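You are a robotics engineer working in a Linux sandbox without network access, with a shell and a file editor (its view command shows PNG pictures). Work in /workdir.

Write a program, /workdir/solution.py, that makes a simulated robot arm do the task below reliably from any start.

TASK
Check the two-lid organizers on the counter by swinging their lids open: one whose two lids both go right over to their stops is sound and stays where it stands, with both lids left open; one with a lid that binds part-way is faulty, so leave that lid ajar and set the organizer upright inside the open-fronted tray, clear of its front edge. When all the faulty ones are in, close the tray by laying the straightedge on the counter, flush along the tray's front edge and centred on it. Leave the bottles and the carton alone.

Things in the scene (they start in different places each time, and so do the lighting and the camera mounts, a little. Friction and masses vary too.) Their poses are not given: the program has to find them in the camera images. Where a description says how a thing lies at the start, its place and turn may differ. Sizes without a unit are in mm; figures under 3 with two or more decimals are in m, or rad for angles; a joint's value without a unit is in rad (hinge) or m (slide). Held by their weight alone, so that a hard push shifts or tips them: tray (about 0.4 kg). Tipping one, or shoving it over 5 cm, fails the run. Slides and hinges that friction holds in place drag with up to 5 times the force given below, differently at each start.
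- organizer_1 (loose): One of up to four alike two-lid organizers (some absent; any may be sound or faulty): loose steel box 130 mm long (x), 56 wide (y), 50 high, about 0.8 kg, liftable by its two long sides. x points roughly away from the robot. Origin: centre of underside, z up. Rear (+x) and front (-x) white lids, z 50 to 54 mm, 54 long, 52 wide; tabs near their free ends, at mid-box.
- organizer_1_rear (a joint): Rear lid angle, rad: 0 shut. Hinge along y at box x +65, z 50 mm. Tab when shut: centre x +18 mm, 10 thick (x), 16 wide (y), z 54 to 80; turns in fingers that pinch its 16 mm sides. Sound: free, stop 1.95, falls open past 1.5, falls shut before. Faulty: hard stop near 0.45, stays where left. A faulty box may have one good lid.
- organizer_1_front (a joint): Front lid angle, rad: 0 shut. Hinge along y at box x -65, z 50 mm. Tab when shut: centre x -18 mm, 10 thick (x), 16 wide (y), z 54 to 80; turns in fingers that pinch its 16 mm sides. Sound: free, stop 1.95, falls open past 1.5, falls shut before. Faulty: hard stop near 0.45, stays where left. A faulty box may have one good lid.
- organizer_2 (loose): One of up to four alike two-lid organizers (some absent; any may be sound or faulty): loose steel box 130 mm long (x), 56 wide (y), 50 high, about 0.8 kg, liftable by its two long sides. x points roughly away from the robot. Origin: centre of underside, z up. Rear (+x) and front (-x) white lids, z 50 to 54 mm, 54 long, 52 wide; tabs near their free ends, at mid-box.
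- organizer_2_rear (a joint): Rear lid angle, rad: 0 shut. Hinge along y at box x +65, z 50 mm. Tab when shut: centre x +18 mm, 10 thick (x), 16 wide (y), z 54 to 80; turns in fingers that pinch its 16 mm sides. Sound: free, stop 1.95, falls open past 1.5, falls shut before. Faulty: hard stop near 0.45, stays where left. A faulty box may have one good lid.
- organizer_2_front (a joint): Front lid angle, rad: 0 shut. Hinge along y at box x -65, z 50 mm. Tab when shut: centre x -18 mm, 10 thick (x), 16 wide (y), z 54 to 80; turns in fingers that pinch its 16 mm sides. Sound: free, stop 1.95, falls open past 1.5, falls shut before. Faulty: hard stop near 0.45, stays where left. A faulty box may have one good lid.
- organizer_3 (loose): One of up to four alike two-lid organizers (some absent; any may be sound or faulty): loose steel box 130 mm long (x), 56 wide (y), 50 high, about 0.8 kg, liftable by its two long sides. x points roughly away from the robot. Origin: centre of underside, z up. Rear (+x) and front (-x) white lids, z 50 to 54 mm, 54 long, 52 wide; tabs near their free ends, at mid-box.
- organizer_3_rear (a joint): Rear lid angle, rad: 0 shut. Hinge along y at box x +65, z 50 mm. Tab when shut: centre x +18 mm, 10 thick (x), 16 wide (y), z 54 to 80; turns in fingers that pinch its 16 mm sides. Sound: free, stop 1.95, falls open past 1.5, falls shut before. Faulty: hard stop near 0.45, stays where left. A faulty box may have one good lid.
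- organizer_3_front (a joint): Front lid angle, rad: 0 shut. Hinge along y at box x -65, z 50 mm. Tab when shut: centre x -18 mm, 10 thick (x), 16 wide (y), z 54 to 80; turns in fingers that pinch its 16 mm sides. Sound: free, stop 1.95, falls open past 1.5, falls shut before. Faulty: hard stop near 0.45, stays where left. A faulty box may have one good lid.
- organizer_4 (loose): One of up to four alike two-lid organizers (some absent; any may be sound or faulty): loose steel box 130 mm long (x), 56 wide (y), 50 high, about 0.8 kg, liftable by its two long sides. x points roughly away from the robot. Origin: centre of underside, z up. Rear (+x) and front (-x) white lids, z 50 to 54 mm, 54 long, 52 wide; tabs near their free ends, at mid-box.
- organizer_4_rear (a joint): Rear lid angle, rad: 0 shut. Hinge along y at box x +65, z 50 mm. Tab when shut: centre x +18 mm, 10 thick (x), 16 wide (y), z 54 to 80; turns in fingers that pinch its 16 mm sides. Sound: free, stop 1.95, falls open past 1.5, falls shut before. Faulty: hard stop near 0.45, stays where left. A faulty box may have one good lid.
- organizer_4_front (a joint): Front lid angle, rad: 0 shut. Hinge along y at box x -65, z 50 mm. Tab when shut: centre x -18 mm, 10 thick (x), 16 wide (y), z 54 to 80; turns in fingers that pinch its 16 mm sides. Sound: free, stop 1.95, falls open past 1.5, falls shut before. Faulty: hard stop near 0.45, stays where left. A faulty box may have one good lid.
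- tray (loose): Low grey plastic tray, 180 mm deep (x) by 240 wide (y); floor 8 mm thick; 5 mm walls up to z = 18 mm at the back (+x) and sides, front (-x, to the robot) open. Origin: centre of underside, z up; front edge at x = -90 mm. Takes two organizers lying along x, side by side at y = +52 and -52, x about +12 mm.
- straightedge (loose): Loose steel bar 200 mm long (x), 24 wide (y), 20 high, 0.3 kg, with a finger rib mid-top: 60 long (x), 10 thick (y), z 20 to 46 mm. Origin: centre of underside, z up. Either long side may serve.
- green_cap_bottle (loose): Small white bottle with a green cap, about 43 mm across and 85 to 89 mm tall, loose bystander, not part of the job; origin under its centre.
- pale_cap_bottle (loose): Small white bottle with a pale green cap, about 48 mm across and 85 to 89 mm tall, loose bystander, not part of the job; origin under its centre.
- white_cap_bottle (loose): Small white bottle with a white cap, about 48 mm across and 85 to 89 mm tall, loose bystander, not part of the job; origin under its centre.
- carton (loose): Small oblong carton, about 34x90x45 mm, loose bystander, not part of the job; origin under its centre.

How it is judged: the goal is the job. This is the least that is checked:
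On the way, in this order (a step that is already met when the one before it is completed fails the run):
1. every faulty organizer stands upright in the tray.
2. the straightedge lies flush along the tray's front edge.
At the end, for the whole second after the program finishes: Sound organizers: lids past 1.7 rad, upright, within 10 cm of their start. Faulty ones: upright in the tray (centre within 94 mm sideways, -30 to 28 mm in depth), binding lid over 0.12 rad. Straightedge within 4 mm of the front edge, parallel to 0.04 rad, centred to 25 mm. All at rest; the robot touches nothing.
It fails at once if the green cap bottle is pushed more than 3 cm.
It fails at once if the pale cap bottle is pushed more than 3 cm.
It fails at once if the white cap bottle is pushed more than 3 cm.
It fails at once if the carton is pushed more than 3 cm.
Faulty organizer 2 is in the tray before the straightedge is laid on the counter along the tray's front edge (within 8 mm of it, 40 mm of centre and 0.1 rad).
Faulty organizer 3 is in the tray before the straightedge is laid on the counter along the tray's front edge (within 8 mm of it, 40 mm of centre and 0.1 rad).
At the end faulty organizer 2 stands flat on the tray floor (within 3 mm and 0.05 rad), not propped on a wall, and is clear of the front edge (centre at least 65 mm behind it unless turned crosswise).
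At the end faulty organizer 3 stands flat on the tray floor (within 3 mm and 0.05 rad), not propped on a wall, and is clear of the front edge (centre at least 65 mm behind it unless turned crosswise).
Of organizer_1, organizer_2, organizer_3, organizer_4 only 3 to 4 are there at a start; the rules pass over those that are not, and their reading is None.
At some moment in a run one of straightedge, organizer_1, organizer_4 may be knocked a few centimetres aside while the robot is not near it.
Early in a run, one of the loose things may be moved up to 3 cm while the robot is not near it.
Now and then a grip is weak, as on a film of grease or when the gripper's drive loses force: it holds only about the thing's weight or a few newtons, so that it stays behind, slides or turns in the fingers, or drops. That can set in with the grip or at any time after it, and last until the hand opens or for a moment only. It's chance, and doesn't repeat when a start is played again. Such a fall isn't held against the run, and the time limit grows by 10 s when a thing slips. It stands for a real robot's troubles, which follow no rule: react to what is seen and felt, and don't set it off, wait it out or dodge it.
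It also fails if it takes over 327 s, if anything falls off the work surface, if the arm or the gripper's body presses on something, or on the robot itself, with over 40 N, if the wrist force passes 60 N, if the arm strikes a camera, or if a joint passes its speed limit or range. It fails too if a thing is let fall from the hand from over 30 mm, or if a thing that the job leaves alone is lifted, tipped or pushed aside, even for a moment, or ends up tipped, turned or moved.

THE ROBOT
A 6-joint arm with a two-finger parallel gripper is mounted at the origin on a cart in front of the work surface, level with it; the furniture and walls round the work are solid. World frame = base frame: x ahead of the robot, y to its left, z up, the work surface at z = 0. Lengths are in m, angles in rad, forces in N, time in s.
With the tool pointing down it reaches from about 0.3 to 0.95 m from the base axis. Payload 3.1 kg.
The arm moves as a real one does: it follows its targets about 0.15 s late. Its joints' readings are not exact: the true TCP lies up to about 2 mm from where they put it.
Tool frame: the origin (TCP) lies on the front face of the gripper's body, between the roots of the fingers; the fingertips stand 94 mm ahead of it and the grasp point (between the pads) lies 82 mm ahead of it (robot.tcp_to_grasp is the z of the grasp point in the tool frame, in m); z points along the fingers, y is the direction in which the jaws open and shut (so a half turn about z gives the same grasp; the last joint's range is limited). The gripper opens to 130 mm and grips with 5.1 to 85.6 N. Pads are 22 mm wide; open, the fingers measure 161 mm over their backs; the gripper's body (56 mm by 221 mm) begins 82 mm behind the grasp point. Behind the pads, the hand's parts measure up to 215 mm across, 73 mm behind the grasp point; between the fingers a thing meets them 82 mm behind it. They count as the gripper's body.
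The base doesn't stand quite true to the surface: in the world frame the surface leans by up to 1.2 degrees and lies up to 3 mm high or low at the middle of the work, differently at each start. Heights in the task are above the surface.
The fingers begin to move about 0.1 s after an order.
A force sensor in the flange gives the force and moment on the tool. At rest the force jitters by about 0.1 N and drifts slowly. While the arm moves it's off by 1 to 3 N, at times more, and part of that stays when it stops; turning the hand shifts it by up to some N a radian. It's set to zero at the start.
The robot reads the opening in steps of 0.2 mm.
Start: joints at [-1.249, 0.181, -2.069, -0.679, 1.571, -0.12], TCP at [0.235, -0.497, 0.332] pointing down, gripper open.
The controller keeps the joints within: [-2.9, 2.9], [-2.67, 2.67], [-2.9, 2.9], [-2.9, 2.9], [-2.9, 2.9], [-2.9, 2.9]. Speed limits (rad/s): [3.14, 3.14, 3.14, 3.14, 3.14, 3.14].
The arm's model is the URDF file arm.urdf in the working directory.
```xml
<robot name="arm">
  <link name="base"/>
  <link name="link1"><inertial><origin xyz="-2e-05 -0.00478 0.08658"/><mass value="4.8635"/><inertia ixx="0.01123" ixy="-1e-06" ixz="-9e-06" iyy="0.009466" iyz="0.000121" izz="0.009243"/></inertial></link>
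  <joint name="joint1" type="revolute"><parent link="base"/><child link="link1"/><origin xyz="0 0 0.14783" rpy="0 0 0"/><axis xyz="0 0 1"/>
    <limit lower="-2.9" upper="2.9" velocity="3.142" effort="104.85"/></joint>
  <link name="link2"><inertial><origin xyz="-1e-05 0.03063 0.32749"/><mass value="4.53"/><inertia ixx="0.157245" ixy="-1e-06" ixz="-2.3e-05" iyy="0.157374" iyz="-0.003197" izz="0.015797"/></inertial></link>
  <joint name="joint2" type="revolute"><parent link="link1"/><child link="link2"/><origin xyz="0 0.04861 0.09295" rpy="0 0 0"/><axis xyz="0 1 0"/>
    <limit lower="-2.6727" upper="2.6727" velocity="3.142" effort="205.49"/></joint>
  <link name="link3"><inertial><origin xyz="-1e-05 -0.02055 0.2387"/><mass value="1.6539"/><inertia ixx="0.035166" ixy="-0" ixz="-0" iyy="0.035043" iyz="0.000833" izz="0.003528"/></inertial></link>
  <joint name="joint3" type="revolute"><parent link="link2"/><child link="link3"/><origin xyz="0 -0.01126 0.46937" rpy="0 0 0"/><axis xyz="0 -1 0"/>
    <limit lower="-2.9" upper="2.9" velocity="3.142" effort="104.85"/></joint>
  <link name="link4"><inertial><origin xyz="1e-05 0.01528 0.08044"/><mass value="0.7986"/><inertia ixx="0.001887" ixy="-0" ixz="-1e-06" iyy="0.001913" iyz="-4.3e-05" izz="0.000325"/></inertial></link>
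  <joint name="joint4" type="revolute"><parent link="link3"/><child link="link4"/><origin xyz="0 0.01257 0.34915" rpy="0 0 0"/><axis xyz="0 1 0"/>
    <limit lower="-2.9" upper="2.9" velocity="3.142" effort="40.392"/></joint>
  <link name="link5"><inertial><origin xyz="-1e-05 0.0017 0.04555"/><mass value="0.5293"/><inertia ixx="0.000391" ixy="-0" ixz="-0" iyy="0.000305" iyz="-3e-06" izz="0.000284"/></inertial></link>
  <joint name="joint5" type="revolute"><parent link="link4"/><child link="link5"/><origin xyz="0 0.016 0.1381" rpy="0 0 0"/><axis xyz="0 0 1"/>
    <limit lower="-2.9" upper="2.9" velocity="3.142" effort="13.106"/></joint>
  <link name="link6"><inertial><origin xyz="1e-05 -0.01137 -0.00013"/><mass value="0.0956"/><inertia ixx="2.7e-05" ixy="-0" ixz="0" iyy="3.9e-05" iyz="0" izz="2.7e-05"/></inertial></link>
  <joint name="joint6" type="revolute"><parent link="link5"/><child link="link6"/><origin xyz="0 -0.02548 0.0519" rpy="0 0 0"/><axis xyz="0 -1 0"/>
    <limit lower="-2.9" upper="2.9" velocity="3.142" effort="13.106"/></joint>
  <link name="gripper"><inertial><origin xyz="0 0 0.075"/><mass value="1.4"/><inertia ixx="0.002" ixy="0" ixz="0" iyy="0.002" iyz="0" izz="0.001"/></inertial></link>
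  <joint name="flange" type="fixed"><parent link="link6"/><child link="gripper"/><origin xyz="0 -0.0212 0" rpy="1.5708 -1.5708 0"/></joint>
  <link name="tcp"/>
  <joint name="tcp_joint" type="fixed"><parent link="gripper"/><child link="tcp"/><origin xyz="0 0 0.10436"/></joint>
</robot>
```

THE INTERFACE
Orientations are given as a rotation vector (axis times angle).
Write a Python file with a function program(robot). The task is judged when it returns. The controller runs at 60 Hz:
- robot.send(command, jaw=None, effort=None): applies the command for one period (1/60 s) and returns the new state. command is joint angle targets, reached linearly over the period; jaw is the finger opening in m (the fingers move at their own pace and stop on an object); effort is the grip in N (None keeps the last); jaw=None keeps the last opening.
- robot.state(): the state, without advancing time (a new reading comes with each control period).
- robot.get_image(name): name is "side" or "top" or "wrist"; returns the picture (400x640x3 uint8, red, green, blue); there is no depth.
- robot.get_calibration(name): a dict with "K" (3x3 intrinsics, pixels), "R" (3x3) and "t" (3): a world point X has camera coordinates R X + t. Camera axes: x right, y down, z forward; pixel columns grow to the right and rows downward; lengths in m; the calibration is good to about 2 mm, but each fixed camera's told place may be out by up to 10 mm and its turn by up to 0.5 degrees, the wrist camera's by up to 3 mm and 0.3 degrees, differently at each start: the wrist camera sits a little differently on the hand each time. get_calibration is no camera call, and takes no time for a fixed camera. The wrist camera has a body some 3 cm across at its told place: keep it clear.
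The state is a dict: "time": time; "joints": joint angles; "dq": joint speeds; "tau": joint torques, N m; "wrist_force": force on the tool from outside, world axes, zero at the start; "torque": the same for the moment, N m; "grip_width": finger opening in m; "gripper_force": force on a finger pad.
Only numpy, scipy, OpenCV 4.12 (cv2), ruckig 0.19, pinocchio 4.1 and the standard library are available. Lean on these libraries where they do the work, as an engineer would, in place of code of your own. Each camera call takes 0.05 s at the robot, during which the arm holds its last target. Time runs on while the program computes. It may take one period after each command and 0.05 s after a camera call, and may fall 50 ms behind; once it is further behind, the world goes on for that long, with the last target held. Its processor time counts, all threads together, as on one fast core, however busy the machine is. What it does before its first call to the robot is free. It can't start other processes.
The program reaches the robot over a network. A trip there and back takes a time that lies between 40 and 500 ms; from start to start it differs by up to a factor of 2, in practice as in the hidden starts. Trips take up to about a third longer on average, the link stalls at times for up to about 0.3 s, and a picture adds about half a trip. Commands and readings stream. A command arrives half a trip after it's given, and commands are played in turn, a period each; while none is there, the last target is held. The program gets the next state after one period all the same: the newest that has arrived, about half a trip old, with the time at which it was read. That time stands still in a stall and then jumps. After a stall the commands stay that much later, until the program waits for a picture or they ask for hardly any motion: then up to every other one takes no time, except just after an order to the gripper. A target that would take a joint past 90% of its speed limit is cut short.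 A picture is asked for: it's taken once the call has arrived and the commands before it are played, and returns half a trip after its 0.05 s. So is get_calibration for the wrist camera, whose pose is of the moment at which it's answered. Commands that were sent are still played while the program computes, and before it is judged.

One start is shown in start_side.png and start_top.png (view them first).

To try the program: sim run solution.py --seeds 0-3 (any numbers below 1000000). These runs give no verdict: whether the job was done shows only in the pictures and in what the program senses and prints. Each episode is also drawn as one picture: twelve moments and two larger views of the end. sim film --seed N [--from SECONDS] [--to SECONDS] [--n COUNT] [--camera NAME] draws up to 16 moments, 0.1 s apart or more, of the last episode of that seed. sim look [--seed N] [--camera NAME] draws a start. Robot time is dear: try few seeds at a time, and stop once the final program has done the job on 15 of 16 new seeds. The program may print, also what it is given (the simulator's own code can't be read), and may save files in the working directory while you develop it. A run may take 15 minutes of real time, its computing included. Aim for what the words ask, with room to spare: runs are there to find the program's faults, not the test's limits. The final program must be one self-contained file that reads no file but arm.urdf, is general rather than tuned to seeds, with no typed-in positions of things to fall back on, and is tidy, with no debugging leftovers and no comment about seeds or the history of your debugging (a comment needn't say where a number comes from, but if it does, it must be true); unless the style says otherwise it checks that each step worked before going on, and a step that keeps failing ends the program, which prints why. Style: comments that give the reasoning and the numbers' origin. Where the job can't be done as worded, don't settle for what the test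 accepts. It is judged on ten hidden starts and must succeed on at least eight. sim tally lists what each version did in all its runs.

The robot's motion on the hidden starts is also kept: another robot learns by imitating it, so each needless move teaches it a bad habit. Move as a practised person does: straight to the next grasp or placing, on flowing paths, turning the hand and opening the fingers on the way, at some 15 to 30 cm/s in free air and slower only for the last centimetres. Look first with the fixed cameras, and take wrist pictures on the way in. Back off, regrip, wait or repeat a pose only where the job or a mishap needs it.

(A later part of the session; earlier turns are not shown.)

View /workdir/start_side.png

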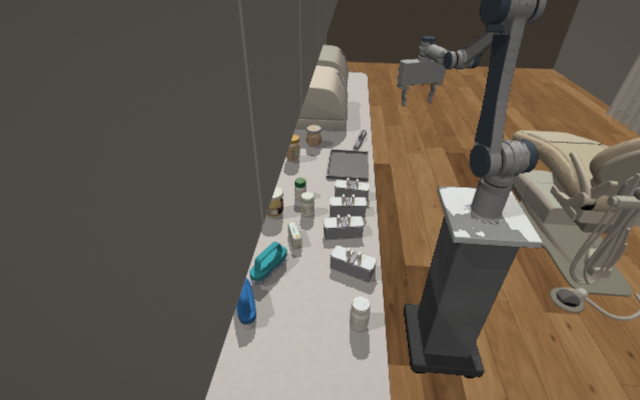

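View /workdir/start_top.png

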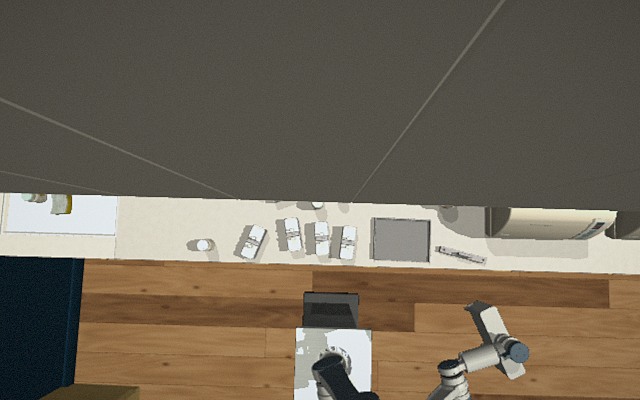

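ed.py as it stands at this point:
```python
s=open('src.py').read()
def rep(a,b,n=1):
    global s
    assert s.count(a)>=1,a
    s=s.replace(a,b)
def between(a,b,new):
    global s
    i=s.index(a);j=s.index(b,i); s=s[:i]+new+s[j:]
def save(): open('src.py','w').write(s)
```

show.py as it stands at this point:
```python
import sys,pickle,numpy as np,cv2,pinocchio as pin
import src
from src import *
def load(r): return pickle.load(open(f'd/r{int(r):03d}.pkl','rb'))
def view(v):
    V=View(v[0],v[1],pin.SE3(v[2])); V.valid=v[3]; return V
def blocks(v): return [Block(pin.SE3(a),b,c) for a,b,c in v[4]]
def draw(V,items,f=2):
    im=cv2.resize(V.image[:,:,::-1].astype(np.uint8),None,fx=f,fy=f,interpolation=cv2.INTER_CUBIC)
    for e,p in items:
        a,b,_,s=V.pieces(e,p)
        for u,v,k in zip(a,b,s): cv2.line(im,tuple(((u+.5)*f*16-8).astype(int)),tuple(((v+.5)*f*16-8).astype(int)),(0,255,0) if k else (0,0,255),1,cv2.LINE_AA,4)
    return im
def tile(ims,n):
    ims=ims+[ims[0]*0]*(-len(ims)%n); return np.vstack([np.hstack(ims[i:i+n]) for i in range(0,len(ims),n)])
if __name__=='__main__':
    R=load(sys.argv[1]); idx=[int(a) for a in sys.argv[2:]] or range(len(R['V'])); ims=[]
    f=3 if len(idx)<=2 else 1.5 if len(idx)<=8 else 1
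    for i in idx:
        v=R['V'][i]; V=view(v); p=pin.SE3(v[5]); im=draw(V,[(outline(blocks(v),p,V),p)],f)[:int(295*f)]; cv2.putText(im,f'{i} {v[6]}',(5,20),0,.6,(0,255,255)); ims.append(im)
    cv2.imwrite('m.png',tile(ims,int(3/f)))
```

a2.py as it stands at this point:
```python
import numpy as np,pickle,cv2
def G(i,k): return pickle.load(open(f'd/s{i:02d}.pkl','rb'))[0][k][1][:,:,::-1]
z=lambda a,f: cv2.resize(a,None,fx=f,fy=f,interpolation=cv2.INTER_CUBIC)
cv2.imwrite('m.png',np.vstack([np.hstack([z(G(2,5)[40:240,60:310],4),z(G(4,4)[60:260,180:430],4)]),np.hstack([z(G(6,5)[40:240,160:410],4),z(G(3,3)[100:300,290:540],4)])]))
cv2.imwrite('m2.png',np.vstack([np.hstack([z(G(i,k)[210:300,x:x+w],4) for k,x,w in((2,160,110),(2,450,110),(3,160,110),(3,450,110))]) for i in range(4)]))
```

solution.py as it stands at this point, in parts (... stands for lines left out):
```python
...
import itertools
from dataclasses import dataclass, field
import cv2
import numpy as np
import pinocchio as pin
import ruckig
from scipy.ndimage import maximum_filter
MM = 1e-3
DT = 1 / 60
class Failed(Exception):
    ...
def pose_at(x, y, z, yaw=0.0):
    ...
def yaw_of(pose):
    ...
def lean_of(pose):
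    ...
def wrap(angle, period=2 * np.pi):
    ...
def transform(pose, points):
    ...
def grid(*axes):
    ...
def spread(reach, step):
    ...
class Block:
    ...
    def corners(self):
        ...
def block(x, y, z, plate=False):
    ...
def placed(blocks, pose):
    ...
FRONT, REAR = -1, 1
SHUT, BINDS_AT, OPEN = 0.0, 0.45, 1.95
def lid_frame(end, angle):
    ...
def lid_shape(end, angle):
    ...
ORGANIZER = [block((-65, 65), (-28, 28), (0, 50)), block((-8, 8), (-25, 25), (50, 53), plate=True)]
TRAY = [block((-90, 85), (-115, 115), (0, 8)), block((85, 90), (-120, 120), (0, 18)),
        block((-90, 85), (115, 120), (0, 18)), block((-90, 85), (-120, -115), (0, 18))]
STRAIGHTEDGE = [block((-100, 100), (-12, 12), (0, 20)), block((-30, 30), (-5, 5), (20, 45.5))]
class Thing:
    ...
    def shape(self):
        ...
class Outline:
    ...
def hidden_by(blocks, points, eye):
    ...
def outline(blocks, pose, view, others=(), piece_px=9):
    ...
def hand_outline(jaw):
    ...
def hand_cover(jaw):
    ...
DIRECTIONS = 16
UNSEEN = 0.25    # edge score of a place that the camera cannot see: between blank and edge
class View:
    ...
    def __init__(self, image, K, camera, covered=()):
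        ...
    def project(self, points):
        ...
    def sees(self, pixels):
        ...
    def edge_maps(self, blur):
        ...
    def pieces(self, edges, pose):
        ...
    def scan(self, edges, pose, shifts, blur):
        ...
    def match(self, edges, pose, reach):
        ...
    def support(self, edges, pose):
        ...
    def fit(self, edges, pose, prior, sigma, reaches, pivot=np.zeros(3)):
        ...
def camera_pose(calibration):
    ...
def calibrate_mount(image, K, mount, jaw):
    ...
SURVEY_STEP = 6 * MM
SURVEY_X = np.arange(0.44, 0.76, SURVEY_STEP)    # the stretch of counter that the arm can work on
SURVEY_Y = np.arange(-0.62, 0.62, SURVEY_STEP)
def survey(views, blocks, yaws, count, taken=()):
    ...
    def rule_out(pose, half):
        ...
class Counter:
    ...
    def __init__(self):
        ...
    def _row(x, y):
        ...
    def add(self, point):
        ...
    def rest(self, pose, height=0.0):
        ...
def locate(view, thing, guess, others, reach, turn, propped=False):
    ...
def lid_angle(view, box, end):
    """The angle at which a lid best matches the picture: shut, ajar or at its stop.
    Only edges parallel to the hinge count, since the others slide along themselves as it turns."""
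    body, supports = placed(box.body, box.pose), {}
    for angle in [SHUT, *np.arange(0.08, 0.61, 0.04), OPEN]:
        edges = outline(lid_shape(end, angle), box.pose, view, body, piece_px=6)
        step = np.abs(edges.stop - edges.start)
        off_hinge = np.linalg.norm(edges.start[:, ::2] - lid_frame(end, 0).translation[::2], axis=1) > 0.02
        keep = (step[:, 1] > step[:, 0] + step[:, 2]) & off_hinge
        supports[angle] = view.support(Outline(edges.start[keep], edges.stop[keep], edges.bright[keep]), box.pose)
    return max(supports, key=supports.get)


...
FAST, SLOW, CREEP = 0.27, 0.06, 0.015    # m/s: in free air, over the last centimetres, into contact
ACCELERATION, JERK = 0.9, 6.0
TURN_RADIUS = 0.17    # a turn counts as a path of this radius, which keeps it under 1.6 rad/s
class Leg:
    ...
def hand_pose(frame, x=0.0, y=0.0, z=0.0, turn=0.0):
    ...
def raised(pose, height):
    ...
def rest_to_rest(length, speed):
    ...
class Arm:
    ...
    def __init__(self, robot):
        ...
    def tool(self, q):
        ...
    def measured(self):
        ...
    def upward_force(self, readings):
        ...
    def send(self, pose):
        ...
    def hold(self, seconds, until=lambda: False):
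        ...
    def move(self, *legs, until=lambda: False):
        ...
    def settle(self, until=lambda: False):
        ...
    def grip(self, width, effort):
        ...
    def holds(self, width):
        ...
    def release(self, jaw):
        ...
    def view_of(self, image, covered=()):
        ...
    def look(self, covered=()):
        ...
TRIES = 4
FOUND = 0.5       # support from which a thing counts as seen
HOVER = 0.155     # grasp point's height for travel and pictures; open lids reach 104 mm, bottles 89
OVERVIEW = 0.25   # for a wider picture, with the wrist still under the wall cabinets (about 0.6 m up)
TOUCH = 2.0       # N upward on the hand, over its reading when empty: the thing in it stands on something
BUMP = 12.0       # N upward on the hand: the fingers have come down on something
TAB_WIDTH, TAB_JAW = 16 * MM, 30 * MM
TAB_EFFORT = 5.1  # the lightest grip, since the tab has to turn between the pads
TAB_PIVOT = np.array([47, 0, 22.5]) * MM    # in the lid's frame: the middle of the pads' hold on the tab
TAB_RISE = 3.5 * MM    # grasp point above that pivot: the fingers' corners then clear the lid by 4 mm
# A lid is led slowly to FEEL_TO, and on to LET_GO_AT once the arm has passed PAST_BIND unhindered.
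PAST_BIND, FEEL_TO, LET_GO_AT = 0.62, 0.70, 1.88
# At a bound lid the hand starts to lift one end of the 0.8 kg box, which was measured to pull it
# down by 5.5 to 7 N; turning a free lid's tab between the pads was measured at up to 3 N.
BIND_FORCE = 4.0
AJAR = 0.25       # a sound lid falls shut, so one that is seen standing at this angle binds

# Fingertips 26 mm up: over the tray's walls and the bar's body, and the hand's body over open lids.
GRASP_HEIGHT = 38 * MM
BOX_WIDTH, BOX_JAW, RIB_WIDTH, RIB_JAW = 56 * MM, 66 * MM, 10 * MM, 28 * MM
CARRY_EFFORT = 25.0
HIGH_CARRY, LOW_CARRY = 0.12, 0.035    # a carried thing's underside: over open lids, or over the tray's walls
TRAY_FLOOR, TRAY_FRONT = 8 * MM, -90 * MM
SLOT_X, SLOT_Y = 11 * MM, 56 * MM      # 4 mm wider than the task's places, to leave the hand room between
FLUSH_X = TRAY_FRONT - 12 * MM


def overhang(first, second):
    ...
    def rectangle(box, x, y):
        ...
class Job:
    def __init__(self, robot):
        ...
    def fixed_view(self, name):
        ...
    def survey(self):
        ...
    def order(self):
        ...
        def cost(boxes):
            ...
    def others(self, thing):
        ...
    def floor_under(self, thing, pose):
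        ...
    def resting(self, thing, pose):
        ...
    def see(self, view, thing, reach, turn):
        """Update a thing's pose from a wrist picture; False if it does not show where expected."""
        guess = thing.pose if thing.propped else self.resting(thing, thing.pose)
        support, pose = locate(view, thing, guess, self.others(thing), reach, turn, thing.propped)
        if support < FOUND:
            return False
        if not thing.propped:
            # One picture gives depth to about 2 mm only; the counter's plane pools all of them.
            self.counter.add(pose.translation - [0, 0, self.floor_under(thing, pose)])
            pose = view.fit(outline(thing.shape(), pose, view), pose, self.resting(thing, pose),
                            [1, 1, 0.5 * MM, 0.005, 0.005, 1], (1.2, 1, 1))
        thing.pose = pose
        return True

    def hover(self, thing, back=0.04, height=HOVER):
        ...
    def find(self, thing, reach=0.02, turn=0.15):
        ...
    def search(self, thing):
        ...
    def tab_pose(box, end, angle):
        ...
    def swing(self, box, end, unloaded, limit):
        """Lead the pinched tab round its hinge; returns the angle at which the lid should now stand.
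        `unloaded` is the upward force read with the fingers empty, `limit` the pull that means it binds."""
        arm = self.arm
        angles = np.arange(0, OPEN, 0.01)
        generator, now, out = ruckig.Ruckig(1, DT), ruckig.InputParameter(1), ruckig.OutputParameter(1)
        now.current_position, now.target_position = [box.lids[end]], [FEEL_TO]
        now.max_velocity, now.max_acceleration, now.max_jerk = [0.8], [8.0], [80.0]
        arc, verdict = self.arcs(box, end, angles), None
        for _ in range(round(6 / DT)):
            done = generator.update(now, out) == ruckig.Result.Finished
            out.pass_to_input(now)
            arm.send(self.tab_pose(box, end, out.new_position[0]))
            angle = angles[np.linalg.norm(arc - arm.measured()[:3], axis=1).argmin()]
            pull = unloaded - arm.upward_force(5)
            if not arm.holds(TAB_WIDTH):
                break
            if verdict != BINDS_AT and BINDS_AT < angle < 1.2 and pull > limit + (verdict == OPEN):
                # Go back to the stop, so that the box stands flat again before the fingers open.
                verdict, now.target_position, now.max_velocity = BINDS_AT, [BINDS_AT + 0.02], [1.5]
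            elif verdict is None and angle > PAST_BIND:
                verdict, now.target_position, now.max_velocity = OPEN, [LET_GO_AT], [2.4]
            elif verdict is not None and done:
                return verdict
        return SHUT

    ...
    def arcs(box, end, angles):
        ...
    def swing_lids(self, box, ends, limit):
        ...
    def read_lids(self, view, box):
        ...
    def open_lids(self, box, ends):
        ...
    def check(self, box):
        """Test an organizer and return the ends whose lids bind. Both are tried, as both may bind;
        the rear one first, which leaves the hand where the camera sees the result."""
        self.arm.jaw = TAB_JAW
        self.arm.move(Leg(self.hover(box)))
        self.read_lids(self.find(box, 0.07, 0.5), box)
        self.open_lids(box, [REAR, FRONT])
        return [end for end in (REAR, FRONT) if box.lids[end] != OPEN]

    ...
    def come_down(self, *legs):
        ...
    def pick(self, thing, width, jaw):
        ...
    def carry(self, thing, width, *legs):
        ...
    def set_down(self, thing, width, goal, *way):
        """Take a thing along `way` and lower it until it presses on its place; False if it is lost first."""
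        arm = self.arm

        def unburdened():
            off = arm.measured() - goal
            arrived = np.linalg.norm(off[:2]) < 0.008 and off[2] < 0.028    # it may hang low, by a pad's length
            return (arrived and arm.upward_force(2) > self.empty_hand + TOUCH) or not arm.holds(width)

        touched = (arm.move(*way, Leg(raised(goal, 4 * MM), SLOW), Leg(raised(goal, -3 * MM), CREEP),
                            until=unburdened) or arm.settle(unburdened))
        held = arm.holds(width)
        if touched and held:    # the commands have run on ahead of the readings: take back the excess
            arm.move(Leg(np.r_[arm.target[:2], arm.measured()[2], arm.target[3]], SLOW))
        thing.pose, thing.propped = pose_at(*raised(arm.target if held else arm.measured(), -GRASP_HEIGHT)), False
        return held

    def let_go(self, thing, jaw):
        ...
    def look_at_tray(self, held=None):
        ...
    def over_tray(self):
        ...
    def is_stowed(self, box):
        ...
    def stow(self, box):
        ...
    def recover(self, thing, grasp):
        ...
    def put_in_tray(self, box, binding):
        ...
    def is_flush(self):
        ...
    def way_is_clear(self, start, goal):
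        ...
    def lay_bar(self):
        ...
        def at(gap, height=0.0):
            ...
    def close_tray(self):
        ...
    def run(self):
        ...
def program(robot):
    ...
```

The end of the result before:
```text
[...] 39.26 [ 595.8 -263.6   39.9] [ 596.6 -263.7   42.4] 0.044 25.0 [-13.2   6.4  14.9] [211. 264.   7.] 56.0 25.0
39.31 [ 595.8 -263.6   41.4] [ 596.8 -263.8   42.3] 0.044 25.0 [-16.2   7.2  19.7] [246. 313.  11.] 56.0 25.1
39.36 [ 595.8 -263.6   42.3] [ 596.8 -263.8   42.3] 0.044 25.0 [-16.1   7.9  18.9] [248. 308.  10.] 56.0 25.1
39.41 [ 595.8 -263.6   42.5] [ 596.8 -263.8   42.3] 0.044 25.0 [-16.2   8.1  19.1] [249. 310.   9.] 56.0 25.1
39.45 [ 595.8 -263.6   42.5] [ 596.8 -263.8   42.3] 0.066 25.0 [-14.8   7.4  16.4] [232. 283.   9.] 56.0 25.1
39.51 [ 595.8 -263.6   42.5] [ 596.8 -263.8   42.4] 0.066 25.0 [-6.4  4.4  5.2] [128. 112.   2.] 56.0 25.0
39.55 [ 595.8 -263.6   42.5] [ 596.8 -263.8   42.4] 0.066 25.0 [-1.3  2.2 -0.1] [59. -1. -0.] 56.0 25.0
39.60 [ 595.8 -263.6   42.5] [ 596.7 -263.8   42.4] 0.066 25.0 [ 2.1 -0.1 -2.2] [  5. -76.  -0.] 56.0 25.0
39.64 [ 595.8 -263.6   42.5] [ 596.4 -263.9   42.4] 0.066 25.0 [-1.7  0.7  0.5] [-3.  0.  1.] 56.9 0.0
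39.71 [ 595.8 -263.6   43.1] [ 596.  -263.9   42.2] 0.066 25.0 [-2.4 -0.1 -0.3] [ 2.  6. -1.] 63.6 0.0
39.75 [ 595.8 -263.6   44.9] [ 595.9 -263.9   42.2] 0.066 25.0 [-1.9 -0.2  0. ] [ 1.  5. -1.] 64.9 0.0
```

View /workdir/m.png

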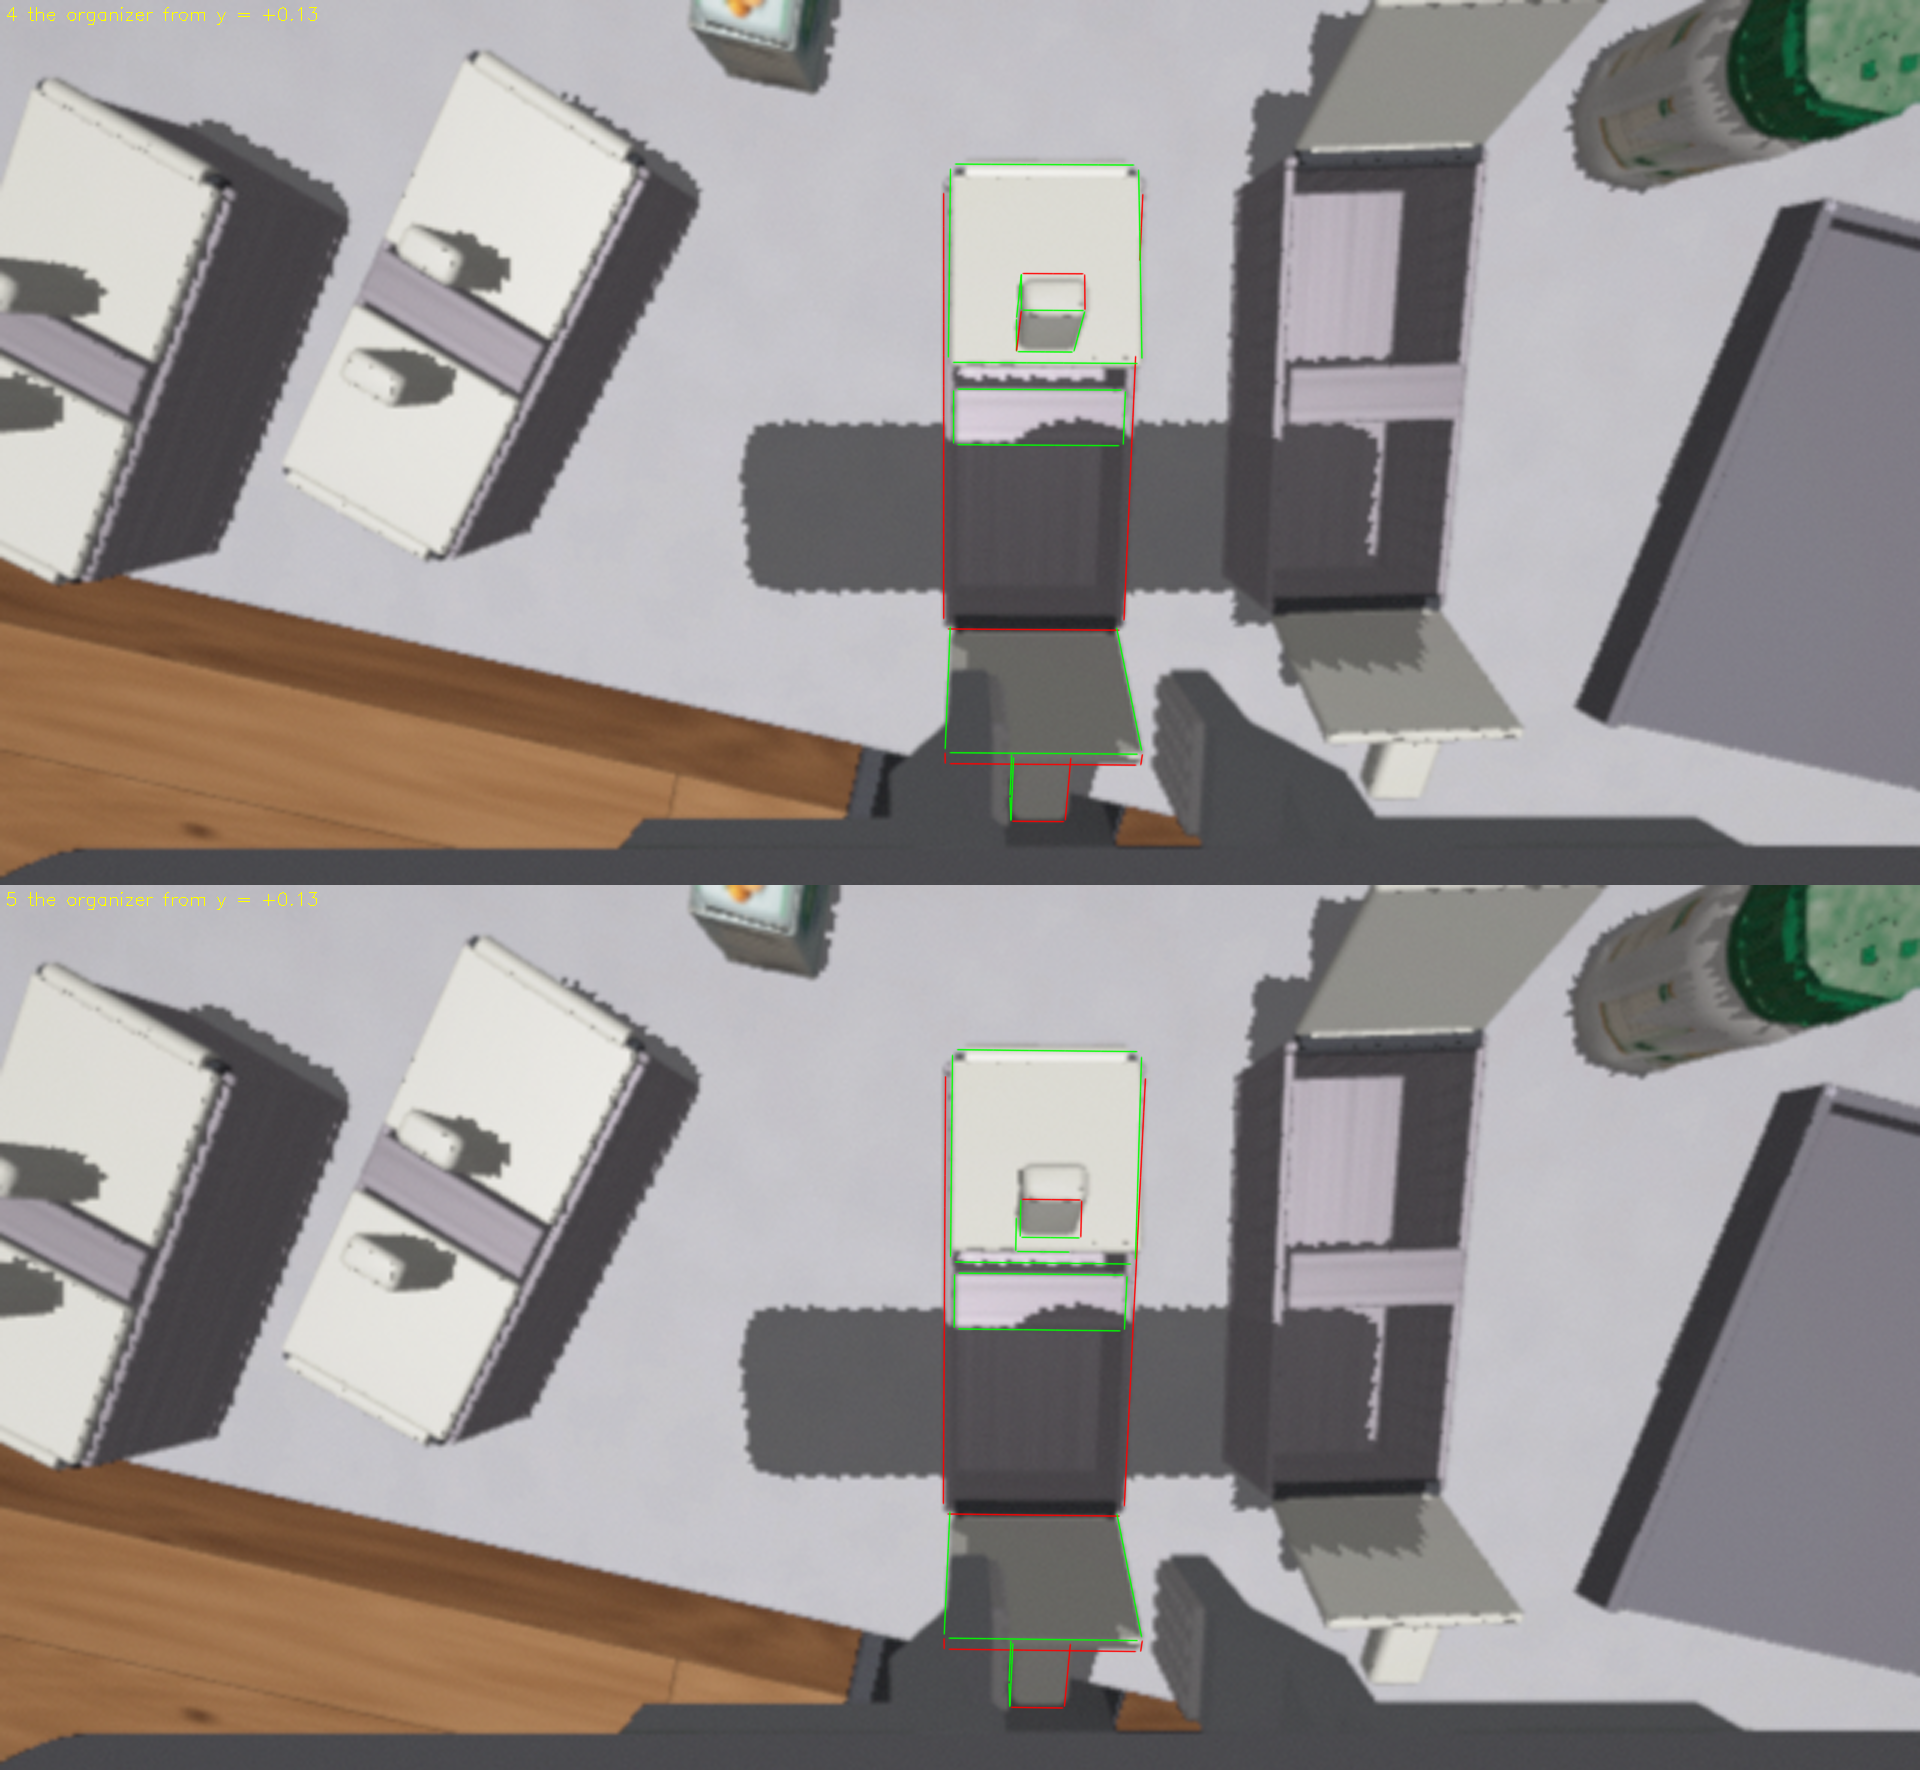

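```bash
cd /workdir; python3 - <<'E'
from ed import *
rep("[SHUT, *np.arange(0.08, 0.61, 0.04), OPEN]","[SHUT, *np.arange(0.1, 0.61, 0.025), OPEN]")
rep("    return max(supports, key=supports.get)","""    # The tab's faces look alike from above, so the angle that was felt or last seen gets a head start.
    return float(max(supports, key=lambda angle: supports[angle] + 0.2 * (abs(angle - box.lids[end]) < 0.18)))""")
rep("""            self.counter.add(pose""","""            if not any(thing.lids.values()):    # a raised lid's angle is too uncertain to judge depth by
                self.counter.add(pose""")
rep("raised(goal, -3 * MM), CREEP","raised(goal, -1.5 * MM), CREEP")
rep("CARRY_EFFORT = 25.0","CARRY_EFFORT = 20.0")
rep("[BINDS_AT + 0.02]","[BINDS_AT + 0.06]")
rep("AJAR = 0.25 ","AJAR = 0.19 ")
rep("self.read_lids(self.find(box, 0.07, 0.5), box)","self.find(box, 0.07, 0.5)")
save()
E
cat > a8.py <<'E'
from show import *
import glob,time
S=[]
for i in range(8):
    D=pickle.load(open(f'd/s{i:02d}.pkl','rb'))[0]; S.append([View(D[k][1],D[k][2]['K'],camera_pose(D[k][2])) for k in (0,1)])
shut={FRONT:0,REAR:0}; B=Thing('',ORGANIZER,lids=shut)
for V in S:
    _,tp=survey(V,TRAY,spread(.3,.06),1)[0]
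    F=survey(V,B.shape(),spread(.72,.12),6,[(tp,(.1,.13))]); out=[]
    for n,(s,p) in enumerate(F):
        oth=[b for _,q in F[:min(n,3)] for b in placed(B.shape(),q)]
        r=[]
        for v in V:
            sh=grid(spread(.021,.003),spread(.021,.003),[0.]); best=(0,None)
            for a in spread(.08,.04):
                q=p*pose_at(0,0,0,a); sc=v.scan(outline(B.shape(),q,v,oth,piece_px=5),q,sh,.8)
                if sc.max()>best[0]: best=(sc.max(),pose_at(*sh[sc.argmax()])*q)
            q=best[1]; e=outline(B.shape(),q,v,oth,piece_px=6); q=v.fit(e,q,q,[1,1,.003,.005,.005,1],(1.2,1,1)); r+=[best[0],v.support(e,q)]
        out.append('%.2f:'%s+' '.join('%.2f'%x for x in r))
    print(' | '.join(out[2:]))
for r in range(2,7):
    R=load(r); v=View(R['I'][-2][1],R['C']['side']['K'],camera_pose(R['C']['side']))
    last={x[6]:x for x in R['V'] if 'organ' in x[6]}
    T=[Thing(n,ORGANIZER,pin.SE3(x[5]),{FRONT:OPEN,REAR:OPEN}) for n,x in last.items() if x[5][1,3]>-.12]
    for t in T:
        o=[u for u in T if u is not t]; res=[]
        for l in ((OPEN,OPEN),(0,OPEN),(OPEN,0),(0,0)):
            t.lids=dict(zip((FRONT,REAR),l)); s,p=locate(v,t,t.pose,o,.06,.4); res.append((round(s,2),np.round((p.translation-t.pose.translation)*1000)[:2].tolist()))
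            if l==(OPEN,OPEN): p0=p
        t.lids={FRONT:OPEN,REAR:OPEN}
        print(r,t.name,res,[[round(v.support(outline(lid_shape(e,a),p0,v,placed(ORGANIZER,p0),piece_px=5),p0),2) for a in (OPEN,0)] for e in (FRONT,REAR)])
E
OMP_NUM_THREADS=1 python3 a8.py | sed 's/np.float64//g'
```

View /workdir/pics/film_16_4.png

```text
0.84:0.48 0.86 0.44 0.87 | 0.83:0.47 0.81 0.44 0.74 | 0.43:0.22 0.32 0.17 0.33 | 0.39:0.24 0.47 0.16 0.31
0.73:0.45 0.75 0.38 0.78 | 0.67:0.42 0.75 0.30 0.70 | 0.40:0.23 0.32 0.18 0.32 | 0.38:0.23 0.41 0.12 0.37
0.68:0.35 0.79 0.43 0.78 | 0.62:0.38 0.81 0.31 0.77 | 0.47:0.27 0.49 0.18 0.47 | 0.41:0.21 0.26 0.17 0.41
0.84:0.51 0.83 0.33 0.82 | 0.66:0.44 0.77 0.33 0.80 | 0.39:0.27 0.43 0.09 0.29 | 0.39:0.26 0.39 0.13 0.30
0.68:0.48 0.79 0.25 0.73 | 0.49:0.25 0.43 0.29 0.40 | 0.43:0.28 0.44 0.11 0.37 | 0.37:0.25 0.45 0.13 0.35
0.75:0.47 0.77 0.31 0.79 | 0.71:0.43 0.72 0.37 0.73 | 0.52:0.29 0.35 0.19 0.34 | 0.46:0.27 0.49 0.15 0.30
0.70:0.43 0.78 0.30 0.79 | 0.43:0.21 0.30 0.19 0.31 | 0.41:0.25 0.41 0.13 0.27 | 0.40:0.25 0.39 0.10 0.32
0.81:0.51 0.85 0.39 0.77 | 0.78:0.48 0.83 0.39 0.84 | 0.38:0.21 0.28 0.18 0.42 | 0.38:0.26 0.49 0.11 0.27
2 the organizer from y = +0.19 [((0.76), [-3.0, 10.0]), ((0.61), [-3.0, 17.0]), ((0.59), [-2.0, 17.0]), ((0.46), [-6.0, 21.0])] [[(0.75), (0.22)], [(0.72), (0.26)]]
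2 the organizer from y = +0.30 [((0.75), [-3.0, 6.0]), ((0.68), [-3.0, 7.0]), ((0.68), [-2.0, 9.0]), ((0.59), [-2.0, 11.0])] [[(0.64), (0.39)], [(0.69), (0.44)]]
3 the organizer from y = +0.03 [((0.8), [2.0, 5.0]), ((0.69), [3.0, 7.0]), ((0.7), [1.0, 1.0]), ((0.56), [1.0, 2.0])] [[(0.7), (0.34)], [(0.74), (0.33)]]
4 the organizer from y = +0.37 [((0.76), [12.0, 9.0]), ((0.65), [11.0, 15.0]), ((0.62), [12.0, 14.0]), ((0.48), [11.0, 18.0])] [[(0.73), (0.32)], [(0.7), (0.23)]]
4 the organizer from y = +0.47 [((0.71), [-4.0, 28.0]), ((0.6), [-4.0, 32.0]), ((0.62), [-2.0, 33.0]), ((0.5), [-3.0, 34.0])] [[(0.62), (0.28)], [(0.69), (0.32)]]
5 the organizer from y = +0.23 [((0.75), [-1.0, -4.0]), ((0.7), [-1.0, 5.0]), ((0.57), [-1.0, 2.0]), ((0.51), [-0.0, 9.0])] [[(0.59), (0.44)], [(0.83), (0.29)]]
5 the organizer from y = +0.37 [((0.78), [-2.0, -2.0]), ((0.69), [-2.0, -2.0]), ((0.71), [-3.0, -0.0]), ((0.62), [-3.0, 2.0])] [[(0.69), (0.38)], [(0.67), (0.42)]]
6 the organizer from y = +0.04 [((0.81), [-11.0, 25.0]), ((0.66), [-11.0, 28.0]), ((0.68), [-11.0, 32.0]), ((0.53), [-8.0, 31.0])] [[(0.74), (0.3)], [(0.82), (0.31)]]
6 the organizer from y = +0.41 [((0.78), [0.0, 1.0]), ((0.68), [1.0, -4.0]), ((0.64), [1.0, 1.0]), ((0.53), [-6.0, -5.0])] [[(0.72), (0.36)], [(0.79), (0.26)]]
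```

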